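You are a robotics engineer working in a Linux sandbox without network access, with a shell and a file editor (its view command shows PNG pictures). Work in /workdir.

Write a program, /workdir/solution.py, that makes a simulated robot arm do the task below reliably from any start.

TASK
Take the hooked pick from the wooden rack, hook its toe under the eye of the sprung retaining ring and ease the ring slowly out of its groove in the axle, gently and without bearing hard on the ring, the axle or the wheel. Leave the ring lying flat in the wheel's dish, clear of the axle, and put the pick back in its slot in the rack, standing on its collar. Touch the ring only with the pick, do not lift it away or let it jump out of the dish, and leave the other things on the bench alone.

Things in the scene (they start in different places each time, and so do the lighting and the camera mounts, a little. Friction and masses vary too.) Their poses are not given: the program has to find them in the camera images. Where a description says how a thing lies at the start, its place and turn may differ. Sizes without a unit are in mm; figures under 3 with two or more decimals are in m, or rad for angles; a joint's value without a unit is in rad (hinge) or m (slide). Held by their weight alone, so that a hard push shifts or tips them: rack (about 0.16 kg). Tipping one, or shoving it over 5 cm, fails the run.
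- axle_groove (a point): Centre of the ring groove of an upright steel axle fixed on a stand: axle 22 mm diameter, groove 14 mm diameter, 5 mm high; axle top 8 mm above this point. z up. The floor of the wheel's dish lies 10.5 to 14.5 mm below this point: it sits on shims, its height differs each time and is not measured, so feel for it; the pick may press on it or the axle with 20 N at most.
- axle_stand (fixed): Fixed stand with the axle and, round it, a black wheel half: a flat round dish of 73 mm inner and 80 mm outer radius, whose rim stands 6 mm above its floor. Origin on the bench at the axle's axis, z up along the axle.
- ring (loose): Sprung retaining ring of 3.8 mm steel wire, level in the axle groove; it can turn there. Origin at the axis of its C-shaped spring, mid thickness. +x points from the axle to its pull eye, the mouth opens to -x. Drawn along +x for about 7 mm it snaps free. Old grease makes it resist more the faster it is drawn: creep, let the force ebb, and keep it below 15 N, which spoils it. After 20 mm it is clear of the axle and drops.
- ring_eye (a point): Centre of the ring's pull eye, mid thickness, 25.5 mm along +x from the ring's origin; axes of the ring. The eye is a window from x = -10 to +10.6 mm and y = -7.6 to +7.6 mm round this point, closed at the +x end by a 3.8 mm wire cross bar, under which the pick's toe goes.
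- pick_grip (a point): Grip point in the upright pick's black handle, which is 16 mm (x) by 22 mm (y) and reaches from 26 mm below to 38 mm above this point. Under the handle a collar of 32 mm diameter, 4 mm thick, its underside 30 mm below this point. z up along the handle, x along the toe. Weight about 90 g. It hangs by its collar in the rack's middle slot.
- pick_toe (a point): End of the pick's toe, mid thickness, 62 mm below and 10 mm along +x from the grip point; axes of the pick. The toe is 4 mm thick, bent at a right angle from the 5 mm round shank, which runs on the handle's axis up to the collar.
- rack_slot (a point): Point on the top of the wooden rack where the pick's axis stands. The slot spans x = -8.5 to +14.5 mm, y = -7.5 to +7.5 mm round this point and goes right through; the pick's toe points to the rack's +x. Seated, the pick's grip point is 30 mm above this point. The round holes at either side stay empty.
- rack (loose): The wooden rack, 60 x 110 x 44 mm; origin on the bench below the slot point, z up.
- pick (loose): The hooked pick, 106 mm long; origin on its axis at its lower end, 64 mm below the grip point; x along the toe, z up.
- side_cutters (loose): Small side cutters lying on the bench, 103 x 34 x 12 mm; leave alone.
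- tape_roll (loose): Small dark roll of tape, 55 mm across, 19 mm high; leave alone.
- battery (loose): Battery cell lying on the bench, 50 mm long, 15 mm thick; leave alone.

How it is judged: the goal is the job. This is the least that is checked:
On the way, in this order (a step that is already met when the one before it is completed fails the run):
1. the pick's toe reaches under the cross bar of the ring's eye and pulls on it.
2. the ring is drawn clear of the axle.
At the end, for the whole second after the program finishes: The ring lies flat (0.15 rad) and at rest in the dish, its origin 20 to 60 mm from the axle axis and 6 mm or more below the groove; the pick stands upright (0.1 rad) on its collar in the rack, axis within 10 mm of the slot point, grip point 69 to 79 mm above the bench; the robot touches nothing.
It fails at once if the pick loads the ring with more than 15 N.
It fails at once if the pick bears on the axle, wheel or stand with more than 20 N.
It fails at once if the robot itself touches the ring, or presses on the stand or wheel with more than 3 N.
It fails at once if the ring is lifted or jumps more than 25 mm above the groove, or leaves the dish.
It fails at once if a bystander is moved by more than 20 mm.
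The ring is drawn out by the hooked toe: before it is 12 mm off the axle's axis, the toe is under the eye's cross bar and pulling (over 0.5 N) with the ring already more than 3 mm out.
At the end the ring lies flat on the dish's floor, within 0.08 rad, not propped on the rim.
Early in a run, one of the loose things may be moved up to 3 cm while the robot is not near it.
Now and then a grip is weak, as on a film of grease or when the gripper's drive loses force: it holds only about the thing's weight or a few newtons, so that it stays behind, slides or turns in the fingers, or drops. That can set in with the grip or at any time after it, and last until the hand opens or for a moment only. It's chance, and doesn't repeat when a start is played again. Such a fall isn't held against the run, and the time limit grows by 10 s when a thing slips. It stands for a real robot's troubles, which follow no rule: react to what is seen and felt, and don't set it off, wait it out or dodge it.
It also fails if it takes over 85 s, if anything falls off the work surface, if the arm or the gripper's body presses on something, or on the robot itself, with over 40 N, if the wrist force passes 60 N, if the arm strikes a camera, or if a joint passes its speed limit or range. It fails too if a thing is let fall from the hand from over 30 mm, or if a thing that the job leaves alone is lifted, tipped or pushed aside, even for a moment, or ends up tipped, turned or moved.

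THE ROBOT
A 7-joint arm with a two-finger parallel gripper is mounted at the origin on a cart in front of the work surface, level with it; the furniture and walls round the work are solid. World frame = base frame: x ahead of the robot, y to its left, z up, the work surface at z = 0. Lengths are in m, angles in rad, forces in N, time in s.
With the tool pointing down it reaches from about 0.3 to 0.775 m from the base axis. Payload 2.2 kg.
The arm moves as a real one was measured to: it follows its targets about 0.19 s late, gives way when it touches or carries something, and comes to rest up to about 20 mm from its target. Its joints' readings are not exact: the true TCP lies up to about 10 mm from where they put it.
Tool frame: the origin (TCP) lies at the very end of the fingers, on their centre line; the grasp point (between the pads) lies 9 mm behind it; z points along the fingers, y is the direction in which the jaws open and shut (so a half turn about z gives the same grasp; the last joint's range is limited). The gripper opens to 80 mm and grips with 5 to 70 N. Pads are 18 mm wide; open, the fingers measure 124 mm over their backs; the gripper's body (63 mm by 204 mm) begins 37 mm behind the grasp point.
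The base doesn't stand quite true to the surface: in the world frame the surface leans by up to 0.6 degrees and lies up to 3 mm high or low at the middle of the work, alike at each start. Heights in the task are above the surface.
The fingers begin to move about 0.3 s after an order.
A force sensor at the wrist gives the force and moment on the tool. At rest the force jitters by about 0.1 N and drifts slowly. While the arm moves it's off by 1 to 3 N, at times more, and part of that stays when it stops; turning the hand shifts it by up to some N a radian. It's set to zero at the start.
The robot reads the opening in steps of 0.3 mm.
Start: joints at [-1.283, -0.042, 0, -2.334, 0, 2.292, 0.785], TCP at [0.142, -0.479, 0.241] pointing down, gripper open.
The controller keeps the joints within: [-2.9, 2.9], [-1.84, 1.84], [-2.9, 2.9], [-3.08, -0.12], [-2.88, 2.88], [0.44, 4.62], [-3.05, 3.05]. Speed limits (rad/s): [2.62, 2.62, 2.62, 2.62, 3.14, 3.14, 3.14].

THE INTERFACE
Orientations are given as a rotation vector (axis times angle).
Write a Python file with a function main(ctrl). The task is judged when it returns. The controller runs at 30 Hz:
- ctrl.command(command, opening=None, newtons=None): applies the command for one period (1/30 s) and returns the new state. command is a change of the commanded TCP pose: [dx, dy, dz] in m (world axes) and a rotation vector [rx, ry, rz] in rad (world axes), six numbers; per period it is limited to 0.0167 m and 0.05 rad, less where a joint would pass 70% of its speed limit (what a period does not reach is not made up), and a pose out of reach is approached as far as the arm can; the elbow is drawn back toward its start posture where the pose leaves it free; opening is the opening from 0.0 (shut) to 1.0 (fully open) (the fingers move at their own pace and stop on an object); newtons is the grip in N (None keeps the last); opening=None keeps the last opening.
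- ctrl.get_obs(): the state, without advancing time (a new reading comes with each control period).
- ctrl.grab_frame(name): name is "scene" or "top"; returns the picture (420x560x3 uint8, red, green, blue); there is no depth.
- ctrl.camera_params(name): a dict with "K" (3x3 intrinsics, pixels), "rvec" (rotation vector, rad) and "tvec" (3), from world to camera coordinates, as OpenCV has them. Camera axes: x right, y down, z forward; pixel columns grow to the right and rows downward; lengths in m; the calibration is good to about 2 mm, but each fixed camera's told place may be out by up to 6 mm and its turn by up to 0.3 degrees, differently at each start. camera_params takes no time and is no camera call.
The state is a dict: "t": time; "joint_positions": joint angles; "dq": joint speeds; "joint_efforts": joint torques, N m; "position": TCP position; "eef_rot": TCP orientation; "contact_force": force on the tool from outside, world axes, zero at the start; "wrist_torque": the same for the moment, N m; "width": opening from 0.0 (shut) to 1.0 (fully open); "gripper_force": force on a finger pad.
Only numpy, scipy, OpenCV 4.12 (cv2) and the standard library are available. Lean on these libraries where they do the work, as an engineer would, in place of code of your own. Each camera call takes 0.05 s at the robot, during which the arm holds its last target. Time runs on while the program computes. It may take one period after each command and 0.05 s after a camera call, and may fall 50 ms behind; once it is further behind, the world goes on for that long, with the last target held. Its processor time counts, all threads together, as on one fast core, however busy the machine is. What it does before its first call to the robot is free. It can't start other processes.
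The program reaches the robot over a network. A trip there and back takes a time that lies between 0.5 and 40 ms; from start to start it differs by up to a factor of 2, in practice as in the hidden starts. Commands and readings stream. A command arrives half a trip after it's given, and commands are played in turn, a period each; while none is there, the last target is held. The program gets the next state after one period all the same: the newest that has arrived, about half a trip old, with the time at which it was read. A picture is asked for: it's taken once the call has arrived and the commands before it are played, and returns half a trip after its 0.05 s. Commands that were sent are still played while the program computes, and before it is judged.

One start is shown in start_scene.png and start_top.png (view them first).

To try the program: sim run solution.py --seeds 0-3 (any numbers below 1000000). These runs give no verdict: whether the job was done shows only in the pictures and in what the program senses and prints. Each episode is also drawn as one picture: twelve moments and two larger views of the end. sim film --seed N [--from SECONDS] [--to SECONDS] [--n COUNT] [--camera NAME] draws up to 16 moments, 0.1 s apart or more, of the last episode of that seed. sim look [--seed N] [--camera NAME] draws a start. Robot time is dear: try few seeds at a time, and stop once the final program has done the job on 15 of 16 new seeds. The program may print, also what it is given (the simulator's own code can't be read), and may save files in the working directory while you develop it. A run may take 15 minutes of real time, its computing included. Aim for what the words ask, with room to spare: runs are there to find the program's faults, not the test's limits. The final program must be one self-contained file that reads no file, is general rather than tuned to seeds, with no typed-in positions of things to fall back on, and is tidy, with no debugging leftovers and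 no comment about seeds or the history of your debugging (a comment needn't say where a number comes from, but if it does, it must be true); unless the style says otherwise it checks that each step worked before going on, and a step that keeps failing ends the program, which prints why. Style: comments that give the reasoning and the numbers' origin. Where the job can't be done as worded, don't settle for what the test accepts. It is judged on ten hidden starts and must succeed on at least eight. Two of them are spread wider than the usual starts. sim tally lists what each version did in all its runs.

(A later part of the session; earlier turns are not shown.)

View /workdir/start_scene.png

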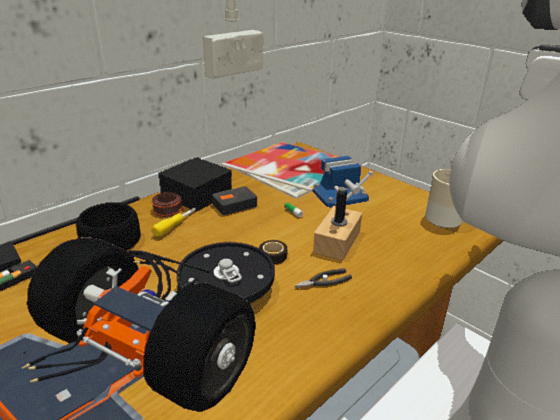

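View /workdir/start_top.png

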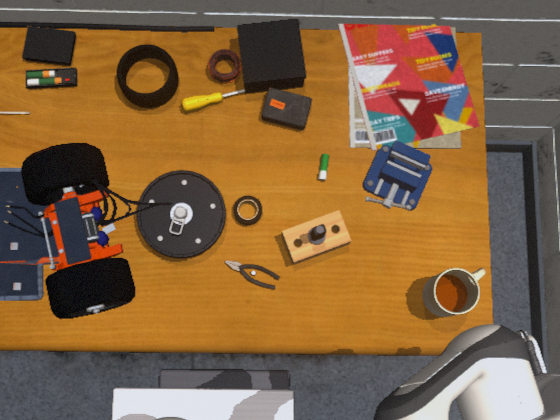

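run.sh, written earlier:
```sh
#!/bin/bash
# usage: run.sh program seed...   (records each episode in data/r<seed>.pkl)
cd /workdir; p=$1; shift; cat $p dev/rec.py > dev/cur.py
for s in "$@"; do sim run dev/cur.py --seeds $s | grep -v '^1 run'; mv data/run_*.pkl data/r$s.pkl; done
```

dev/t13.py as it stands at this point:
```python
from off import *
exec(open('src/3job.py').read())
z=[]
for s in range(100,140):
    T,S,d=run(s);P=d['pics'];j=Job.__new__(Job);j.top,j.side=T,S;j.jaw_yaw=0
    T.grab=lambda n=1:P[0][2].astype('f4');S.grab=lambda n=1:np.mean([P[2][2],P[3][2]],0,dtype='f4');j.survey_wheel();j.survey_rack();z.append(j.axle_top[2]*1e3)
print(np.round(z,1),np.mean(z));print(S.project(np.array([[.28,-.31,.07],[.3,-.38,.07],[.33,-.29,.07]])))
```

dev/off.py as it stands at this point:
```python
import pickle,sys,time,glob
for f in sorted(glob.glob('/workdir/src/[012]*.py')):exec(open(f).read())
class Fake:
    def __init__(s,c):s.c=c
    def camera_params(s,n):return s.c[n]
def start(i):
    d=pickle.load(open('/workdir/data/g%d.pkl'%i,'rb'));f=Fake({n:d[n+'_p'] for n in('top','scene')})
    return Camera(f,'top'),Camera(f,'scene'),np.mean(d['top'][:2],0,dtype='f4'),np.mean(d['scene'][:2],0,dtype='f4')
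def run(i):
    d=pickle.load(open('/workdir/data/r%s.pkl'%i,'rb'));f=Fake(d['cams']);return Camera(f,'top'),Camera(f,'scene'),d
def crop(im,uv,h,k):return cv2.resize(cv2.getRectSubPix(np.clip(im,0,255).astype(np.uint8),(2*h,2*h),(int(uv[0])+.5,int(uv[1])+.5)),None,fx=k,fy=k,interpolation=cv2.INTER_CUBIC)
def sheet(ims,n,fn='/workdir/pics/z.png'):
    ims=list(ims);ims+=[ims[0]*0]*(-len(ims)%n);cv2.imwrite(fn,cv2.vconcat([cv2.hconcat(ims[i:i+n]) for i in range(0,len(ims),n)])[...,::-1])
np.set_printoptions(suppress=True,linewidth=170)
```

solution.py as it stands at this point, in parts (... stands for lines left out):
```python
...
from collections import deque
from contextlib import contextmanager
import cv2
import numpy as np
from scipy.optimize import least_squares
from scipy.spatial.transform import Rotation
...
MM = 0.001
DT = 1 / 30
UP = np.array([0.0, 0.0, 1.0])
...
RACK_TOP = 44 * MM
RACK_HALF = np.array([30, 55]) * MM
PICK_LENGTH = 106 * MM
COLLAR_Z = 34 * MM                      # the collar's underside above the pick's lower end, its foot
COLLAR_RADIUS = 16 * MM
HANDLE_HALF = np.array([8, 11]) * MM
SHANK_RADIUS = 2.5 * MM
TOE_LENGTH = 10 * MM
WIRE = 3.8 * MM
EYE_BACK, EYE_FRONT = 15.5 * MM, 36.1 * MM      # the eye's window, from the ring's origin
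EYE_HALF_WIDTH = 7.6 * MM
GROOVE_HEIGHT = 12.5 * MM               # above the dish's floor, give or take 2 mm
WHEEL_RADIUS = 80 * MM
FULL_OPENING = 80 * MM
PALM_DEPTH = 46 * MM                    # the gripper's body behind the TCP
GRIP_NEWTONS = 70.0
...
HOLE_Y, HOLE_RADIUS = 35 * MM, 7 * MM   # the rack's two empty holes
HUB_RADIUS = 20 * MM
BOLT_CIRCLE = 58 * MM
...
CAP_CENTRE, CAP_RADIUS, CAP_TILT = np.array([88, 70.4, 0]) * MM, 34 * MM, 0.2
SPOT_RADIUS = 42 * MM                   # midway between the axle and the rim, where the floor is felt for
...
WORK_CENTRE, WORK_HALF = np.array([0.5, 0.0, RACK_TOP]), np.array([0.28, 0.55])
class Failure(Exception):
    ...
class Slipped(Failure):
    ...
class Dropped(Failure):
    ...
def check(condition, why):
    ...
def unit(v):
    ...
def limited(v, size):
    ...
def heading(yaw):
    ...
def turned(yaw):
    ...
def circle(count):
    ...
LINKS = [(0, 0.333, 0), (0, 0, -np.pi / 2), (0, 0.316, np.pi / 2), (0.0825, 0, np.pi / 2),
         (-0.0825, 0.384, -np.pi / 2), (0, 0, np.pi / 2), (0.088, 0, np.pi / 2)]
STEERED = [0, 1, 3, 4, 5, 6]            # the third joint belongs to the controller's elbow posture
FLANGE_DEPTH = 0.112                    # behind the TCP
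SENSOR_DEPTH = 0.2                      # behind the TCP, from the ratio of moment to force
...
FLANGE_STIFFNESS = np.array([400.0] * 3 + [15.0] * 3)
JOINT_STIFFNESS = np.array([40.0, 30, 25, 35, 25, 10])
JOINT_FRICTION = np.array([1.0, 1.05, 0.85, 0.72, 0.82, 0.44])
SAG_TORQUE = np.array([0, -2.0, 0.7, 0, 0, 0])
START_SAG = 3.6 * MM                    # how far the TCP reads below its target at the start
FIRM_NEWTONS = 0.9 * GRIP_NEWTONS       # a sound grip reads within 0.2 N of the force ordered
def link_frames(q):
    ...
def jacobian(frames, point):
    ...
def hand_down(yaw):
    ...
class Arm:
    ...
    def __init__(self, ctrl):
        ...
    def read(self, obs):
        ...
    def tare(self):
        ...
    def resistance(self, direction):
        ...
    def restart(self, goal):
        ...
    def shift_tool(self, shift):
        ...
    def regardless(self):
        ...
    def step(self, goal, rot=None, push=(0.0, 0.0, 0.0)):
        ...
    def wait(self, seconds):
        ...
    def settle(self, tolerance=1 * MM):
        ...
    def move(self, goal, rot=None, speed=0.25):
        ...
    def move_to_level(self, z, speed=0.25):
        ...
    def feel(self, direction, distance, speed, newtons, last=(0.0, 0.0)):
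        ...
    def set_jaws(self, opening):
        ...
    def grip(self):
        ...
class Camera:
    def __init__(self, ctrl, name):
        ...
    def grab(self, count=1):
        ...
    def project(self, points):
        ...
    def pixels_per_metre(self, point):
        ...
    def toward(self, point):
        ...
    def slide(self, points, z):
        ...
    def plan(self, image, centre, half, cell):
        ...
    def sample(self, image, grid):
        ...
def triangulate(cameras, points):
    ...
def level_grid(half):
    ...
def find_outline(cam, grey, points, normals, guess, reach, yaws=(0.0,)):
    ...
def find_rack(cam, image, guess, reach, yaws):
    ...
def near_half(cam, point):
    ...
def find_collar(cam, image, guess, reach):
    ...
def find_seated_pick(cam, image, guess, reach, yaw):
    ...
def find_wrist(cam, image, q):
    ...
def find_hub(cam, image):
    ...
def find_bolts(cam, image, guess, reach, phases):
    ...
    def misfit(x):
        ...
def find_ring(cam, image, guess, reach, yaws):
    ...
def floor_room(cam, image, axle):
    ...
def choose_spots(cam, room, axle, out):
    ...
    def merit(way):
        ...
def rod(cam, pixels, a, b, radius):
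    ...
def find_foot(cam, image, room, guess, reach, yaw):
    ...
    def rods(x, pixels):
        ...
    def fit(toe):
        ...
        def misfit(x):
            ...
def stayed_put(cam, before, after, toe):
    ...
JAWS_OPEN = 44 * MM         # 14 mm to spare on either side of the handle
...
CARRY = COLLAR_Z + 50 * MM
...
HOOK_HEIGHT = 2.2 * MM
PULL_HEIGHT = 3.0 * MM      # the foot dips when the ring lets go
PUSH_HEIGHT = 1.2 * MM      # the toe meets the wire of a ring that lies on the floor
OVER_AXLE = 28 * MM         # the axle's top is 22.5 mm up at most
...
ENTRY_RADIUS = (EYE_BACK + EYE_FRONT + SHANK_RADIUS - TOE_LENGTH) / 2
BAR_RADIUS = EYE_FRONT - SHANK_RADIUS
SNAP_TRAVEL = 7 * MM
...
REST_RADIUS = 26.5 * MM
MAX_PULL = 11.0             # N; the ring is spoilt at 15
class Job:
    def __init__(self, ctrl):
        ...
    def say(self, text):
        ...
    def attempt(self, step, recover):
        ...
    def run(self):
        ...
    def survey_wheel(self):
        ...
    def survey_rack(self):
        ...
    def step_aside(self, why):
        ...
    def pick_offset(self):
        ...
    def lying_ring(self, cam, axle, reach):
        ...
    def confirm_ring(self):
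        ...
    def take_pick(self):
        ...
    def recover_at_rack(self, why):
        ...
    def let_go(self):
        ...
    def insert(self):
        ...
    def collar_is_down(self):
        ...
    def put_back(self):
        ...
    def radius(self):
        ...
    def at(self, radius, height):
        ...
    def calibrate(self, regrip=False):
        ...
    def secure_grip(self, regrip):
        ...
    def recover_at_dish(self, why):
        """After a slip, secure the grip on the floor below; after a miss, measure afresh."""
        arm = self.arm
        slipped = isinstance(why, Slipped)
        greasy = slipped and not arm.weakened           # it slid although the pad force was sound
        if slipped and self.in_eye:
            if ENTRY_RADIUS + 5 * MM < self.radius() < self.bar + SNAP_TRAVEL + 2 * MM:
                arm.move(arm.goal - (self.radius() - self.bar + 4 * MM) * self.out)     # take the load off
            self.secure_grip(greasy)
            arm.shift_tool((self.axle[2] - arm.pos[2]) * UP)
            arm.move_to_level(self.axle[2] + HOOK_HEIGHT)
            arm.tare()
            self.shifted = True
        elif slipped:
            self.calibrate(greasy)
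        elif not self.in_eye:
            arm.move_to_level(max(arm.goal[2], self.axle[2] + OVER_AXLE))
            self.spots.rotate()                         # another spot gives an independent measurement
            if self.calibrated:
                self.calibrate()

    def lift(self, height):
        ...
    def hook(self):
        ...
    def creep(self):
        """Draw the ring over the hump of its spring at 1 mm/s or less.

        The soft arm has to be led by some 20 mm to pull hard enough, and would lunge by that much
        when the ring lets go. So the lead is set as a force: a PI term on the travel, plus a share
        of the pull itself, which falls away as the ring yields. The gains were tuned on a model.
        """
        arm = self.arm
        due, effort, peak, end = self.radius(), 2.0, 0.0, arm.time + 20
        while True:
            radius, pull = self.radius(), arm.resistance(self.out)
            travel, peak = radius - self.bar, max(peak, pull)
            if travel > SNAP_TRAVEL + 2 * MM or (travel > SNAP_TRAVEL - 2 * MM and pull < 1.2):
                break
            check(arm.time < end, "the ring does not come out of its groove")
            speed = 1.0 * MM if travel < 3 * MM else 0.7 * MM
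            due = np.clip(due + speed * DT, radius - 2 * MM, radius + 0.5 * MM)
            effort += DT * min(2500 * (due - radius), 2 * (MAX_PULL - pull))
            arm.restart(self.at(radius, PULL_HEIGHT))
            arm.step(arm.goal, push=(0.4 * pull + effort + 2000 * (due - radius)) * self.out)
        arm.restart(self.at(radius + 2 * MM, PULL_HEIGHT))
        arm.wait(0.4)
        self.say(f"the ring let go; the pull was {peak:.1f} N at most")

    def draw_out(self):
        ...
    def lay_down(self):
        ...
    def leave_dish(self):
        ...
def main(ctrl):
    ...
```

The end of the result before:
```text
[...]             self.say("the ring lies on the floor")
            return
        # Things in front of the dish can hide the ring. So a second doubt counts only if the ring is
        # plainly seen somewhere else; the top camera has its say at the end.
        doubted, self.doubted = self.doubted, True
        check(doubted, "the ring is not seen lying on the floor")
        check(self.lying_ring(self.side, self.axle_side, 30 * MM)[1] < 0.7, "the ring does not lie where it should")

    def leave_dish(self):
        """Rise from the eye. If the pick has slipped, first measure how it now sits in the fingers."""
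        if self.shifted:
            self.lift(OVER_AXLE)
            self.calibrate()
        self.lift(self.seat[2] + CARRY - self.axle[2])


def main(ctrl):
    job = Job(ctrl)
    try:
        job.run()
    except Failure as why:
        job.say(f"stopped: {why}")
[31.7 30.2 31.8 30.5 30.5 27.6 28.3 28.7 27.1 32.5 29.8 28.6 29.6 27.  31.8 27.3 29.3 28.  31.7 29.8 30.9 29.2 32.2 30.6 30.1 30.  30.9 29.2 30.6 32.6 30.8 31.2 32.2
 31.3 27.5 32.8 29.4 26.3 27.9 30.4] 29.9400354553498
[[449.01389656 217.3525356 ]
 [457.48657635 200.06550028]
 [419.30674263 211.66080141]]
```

```bash
cd /workdir; python3 - <<'E'
s=open('src/3job.py').read()
def rep(a,b):
    global s
    assert s.count(a)==1,a;s=s.replace(a,b)
rep('''            if ENTRY_RADIUS + 5 * MM < self.radius() < self.bar + SNAP_TRAVEL + 2 * MM:
                arm.move(arm.goal - (self.radius() - self.bar + 4 * MM) * self.out)     # take the load off
''','''            if arm.resistance(self.out) > 1.0:          # let the ring's spring go back first
                arm.move(arm.goal - np.clip(self.radius() - self.bar + 3 * MM, 0, 10 * MM) * self.out)
''')
rep('"""Draw the ring over the hump of its spring at 1 mm/s or less.','"""Draw the ring over the hump of its spring, aiming at 1 mm/s or less.')
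open('src/3job.py','w').write(s)
E
cat src/*.py > solution.py
mk(){ cat solution.py dev/inject.py > dev/inj.py; echo "$1" >> dev/inj.py; }
mk "_hookin('survey_rack',_stale,True);_hookin('creep',_weak_in(3.3));_hookin('leave_dish',_weak_in(.4))"; dev/run.sh dev/inj.py 117
```

```text
seed 117: ran (67.77 s, 0.57 s of it while the program computed)
  peaks (forces smoothed over 0.04 s; joint_speed as a share of its limit): {'wrist_N': 7.01, 'joint_speed': 0.27}
  printed:
      4.2 s  the pick is not where it was; recovering
     15.8 s  pick taken
       [inject weak at 32.5]
     32.5 s  the grip has gone weak; recovering
     34.9 s  gripped afresh
     42.2 s  the ring let go; the pull was 6.4 N at most
     47.4 s  the ring lies on the floor
       [inject weak at 47.8]
     47.9 s  the grip has gone weak; recovering
     50.7 s  gripped afresh
     66.1 s  done: the ring lies 27 mm from the axle and the pick stands in its slot
seed 117 drawn, picture: /workdir/pics/film_89_117.png
```

```bash
cd /workdir; for r in 200-203 204-207 208-211 212-215; do sim run solution.py --seeds $r; done > data/f1.txt; grep -v -e printed -e 'pick taken' -e 'lies on the floor' data/f1.txt | sed 's/peaks (forces[^)]*)//; s/  */ /g'; sim tally | tail -2
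```

```text
seed 200: ran (45.96 s, 0.32 s of it while the program computed)
 : {'wrist_N': 6.3, 'joint_speed': 0.31}
 28.9 s the ring let go; the pull was 6.4 N at most
 44.4 s done: the ring lies 27 mm from the axle and the pick stands in its slot
seed 201: ran (47.23 s, 0.28 s of it while the program computed)
 : {'wrist_N': 6.02, 'joint_speed': 0.35}
 31.1 s the ring let go; the pull was 6.2 N at most
 45.6 s done: the ring lies 27 mm from the axle and the pick stands in its slot
seed 202: ran (44.37 s, 0.24 s of it while the program computed)
 : {'wrist_N': 6.47, 'joint_speed': 0.26}
 28.2 s the ring let go; the pull was 6.7 N at most
 42.8 s done: the ring lies 26 mm from the axle and the pick stands in its slot
seed 203: ran (45.32 s, 0.34 s of it while the program computed)
 : {'wrist_N': 6.07, 'joint_speed': 0.28}
 29.2 s the ring let go; the pull was 6.2 N at most
 43.7 s done: the ring lies 27 mm from the axle and the pick stands in its slot
seed 200 drawn, picture: /workdir/pics/film_93_200.png
seed 201 drawn, picture: /workdir/pics/film_93_201.png
seed 202 drawn, picture: /workdir/pics/film_93_202.png
seed 203 drawn, picture: /workdir/pics/film_93_203.png
4 run
seed 204: ran (45.96 s, 0.25 s of it while the program computed)
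 : {'wrist_N': 6.14, 'joint_speed': 0.25}
 28.7 s the ring let go; the pull was 6.3 N at most
 44.4 s done: the ring lies 26 mm from the axle and the pick stands in its slot
seed 205: ran (45.58 s, 0.26 s of it while the program computed)
 : {'wrist_N': 6.46, 'joint_speed': 0.32}
 28.8 s the ring let go; the pull was 6.6 N at most
 44.0 s done: the ring lies 27 mm from the axle and the pick stands in its slot
seed 206: ran (46.77 s, 0.29 s of it while the program computed)
 : {'wrist_N': 6.38, 'joint_speed': 0.3}
 29.5 s the ring let go; the pull was 6.6 N at most
 45.2 s done: the ring lies 26 mm from the axle and the pick stands in its slot
seed 207: ran (57.91 s, 0.34 s of it while the program computed)
 : {'wrist_N': 6.25, 'joint_speed': 0.32}
 9.7 s the grip has gone weak; recovering
 40.2 s the ring let go; the pull was 6.5 N at most
 56.3 s done: the ring lies 27 mm from the axle and the pick stands in its slot
seed 204 drawn, picture: /workdir/pics/film_97_204.png
seed 205 drawn, picture: /workdir/pics/film_97_205.png
seed 206 drawn, picture: /workdir/pics/film_97_206.png
seed 207 drawn, picture: /workdir/pics/film_97_207.png
4 run
seed 208: ran (45.53 s, 0.3 s of it while the program computed)
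 : {'wrist_N': 6.69, 'joint_speed': 0.27}
 28.5 s the ring let go; the pull was 6.8 N at most
 43.9 s done: the ring lies 26 mm from the axle and the pick stands in its slot
seed 209: ran (44.02 s, 0.31 s of it while the program computed)
 : {'wrist_N': 6.6, 'joint_speed': 0.31}
 28.2 s the ring let go; the pull was 6.7 N at most
 42.4 s done: the ring lies 27 mm from the axle and the pick stands in its slot
seed 210: ran (46.1 s, 0.25 s of it while the program computed)
 : {'wrist_N': 6.08, 'joint_speed': 0.31}
 29.1 s the ring let go; the pull was 6.4 N at most
 44.5 s done: the ring lies 28 mm from the axle and the pick stands in its slot
seed 211: ran (45.02 s, 0.33 s of it while the program computed)
 : {'wrist_N': 6.06, 'joint_speed': 0.26}
 28.8 s the ring let go; the pull was 6.1 N at most
 43.5 s done: the ring lies 27 mm from the axle and the pick stands in its slot
seed 208 drawn, picture: /workdir/pics/film_101_208.png
seed 209 drawn, picture: /workdir/pics/film_101_209.png
seed 210 drawn, picture: /workdir/pics/film_101_210.png
seed 211 drawn, picture: /workdir/pics/film_101_211.png
4 run
seed 212: ran (45.72 s, 0.28 s of it while the program computed)
 : {'wrist_N': 6.4, 'joint_speed': 0.28}
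 28.4 s the ring let go; the pull was 6.6 N at most
 44.1 s done: the ring lies 26 mm from the axle and the pick stands in its slot
seed 213: ran (47.45 s, 0.27 s of it while the program computed)
 : {'wrist_N': 6.17, 'joint_speed': 0.27}
 30.3 s the ring let go; the pull was 6.3 N at most
 45.9 s done: the ring lies 26 mm from the axle and the pick stands in its slot
seed 214: ran (55.78 s, 0.23 s of it while the program computed)
 : {'wrist_N': 6.03, 'joint_speed': 0.3}
 9.6 s the grip has gone weak; recovering
 37.7 s the ring let go; the pull was 6.1 N at most
 38.2 s the ring still holds; recovering
 38.7 s the ring let go; the pull was 2.4 N at most
 54.2 s done: the ring lies 28 mm from the axle and the pick stands in its slot
seed 215: ran (44.46 s, 0.3 s of it while the program computed)
 : {'wrist_N': 6.61, 'joint_speed': 0.28}
 27.5 s the ring let go; the pull was 6.8 N at most
 42.9 s done: the ring lies 26 mm from the axle and the pick stands in its slot
seed 212 drawn, picture: /workdir/pics/film_105_212.png
seed 213 drawn, picture: /workdir/pics/film_105_213.png
seed 214 drawn, picture: /workdir/pics/film_105_214.png
seed 215 drawn, picture: /workdir/pics/film_105_215.png
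4 run
version 15, dev/cur.py: 1 runs, on seeds 117; peak wrist force 7 N, highest fall 2 mm, largest shift of a thing to be left alone 0 mm
version 16, solution.py as it stands: 16 runs, on seeds 200-215; peak wrist force 7 N, highest fall 1 mm, largest shift of a thing to be left alone 0 mm
```

```bash
cd /workdir; python3 -c "
import cv2,glob
ims=[]
for s in range(200,216):
    im=cv2.imread(glob.glob('pics/film_*_%d.png'%s)[0]);z=cv2.resize(im[675+150:675+350,600+170:600+480],None,fx=1.6,fy=1.6,interpolation=cv2.INTER_CUBIC);cv2.putText(z,str(s),(5,22),0,.8,(0,255,255),2);ims.append(z)
cv2.imwrite('pics/z.png',cv2.vconcat([cv2.hconcat(ims[i:i+4]) for i in range(0,16,4)]))"; sim film --seed 214 --from 36 --to 45 --n 12; grep -n -i -e seed -e 'open(' -e pickle solution.py; python3 -m pyflakes solution.py 2>&1 | head -3; sim tally
```

View /workdir/pics/z.png

```text
picture: /workdir/pics/part_1_214.png
versions 1-4: 22 runs
version 5, dev/cur.py: 2 runs, on seeds 1,3; peak wrist force 7 N, highest fall 1 mm, largest shift of a thing to be left alone 0 mm
version 6, dev/cur.py: 3 runs, on seeds 4-5,11; peak wrist force 7 N, highest fall 34 mm, largest shift of a thing to be left alone 0 mm
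version 7, dev/cur.py: 15 runs, on seeds 4-5,11,20-31; peak wrist force 7 N, highest fall 5 mm, largest shift of a thing to be left alone 0 mm
version 8, dev/cur.py: 40 runs, on seeds 100-139; peak wrist force 0 N, highest fall 0 mm, largest shift of a thing to be left alone 0 mm
version 9, dev/cur.py: 1 runs, on seeds 111; peak wrist force 8 N, highest fall 1 mm, largest shift of a thing to be left alone 0 mm
version 10, dev/cur.py: 1 runs, on seeds 126; peak wrist force 8 N, highest fall 0 mm, largest shift of a thing to be left alone 0 mm
version 11, dev/cur.py: 1 runs, on seeds 120; peak wrist force 8 N, highest fall 0 mm, largest shift of a thing to be left alone 0 mm
version 12, dev/cur.py: 1 runs, on seeds 126; peak wrist force 8 N, highest fall 0 mm, largest shift of a thing to be left alone 0 mm
version 13, dev/cur.py: 1 runs, on seeds 4; peak wrist force 6 N, highest fall 1 mm, largest shift of a thing to be left alone 0 mm
version 14, dev/cur.py: 1 runs, on seeds 118; peak wrist force 7 N, highest fall 0 mm, largest shift of a thing to be left alone 0 mm
version 15, dev/cur.py: 1 runs, on seeds 117; peak wrist force 7 N, highest fall 2 mm, largest shift of a thing to be left alone 0 mm
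version 16, solution.py as it stands: 16 runs, on seeds 200-215; peak wrist force 7 N, highest fall 1 mm, largest shift of a thing to be left alone 0 mm
```

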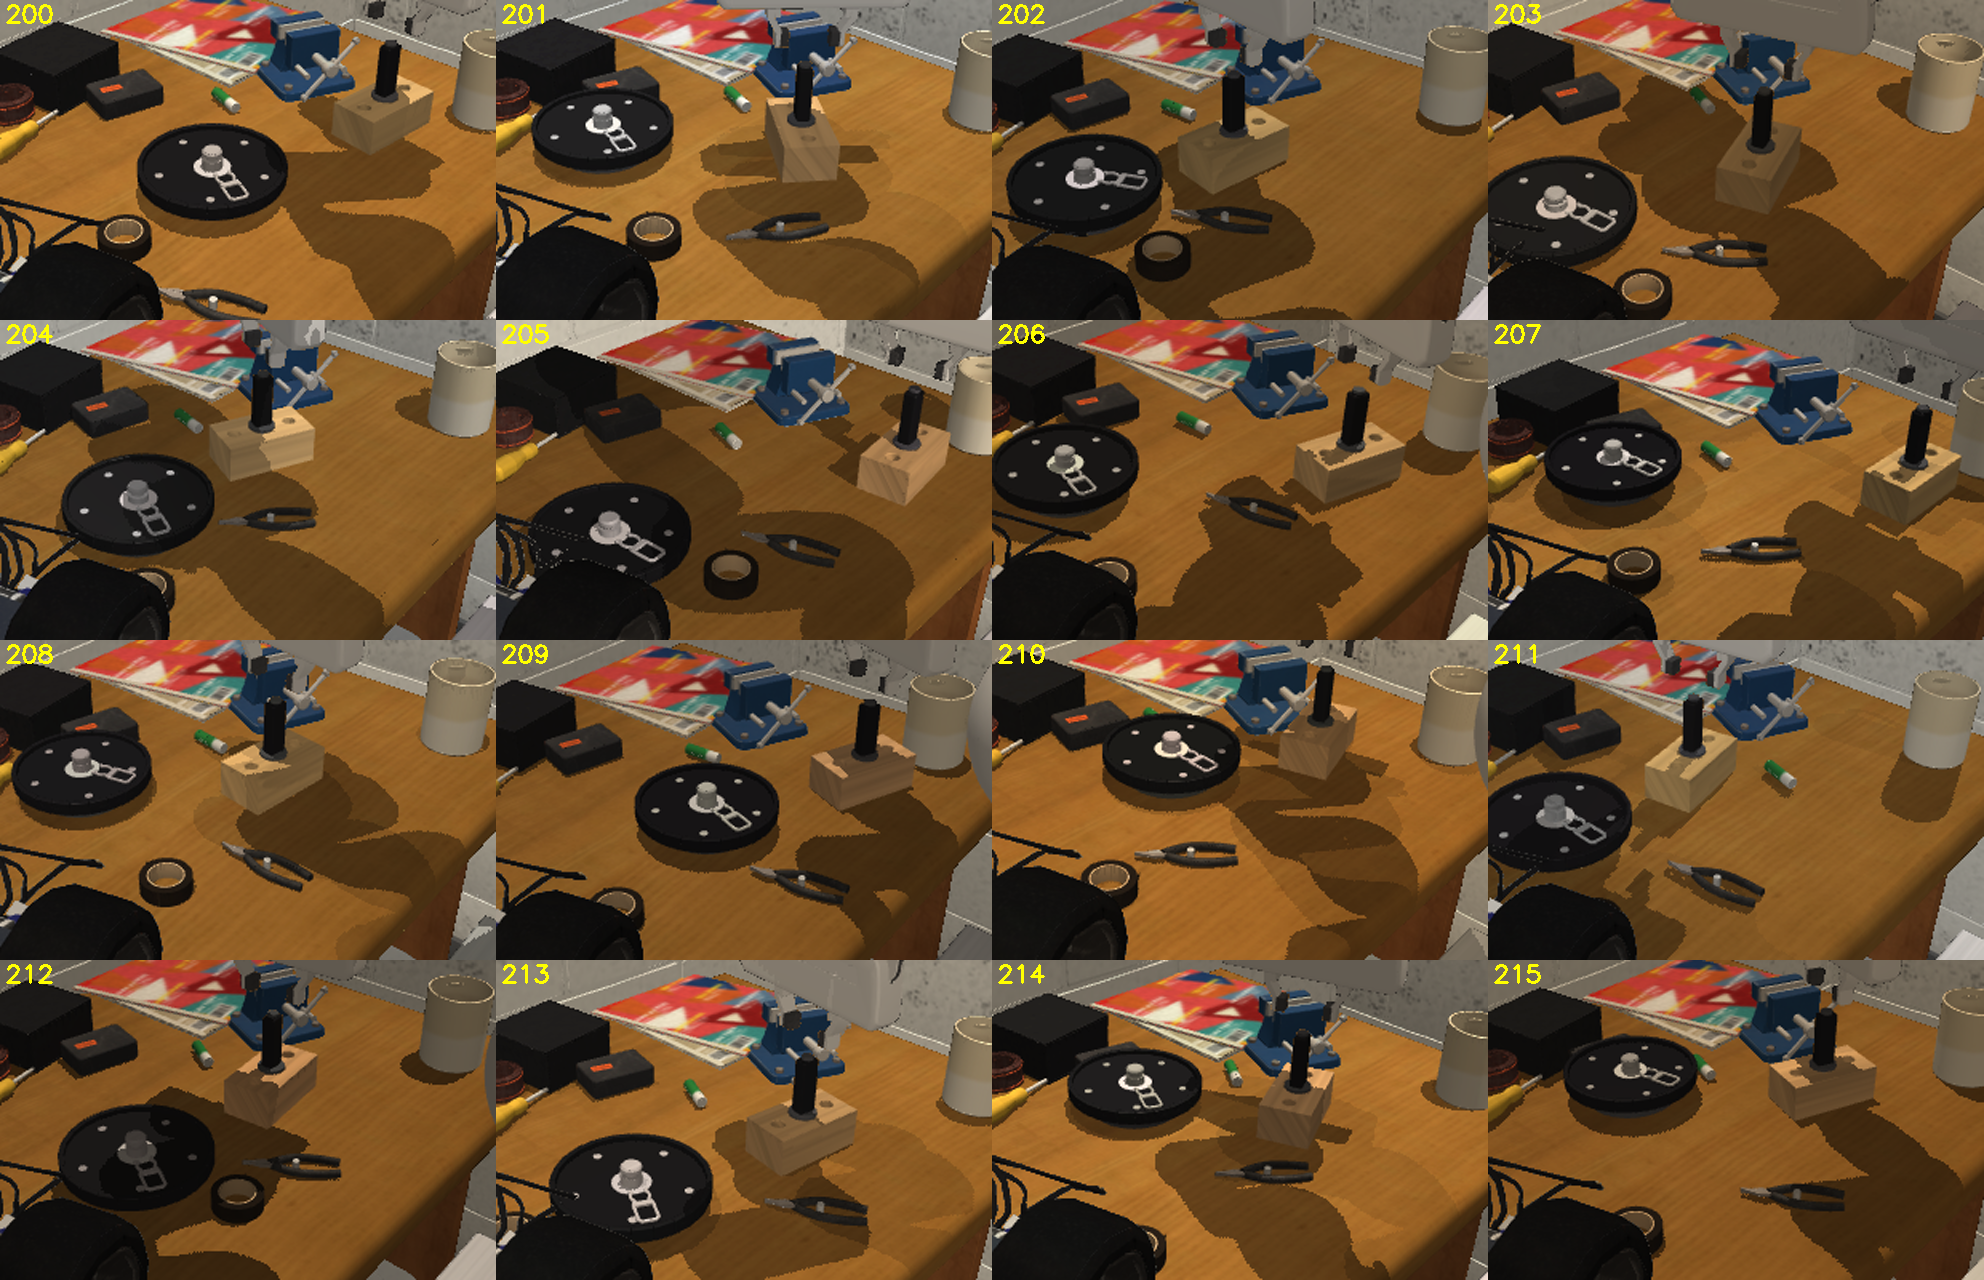

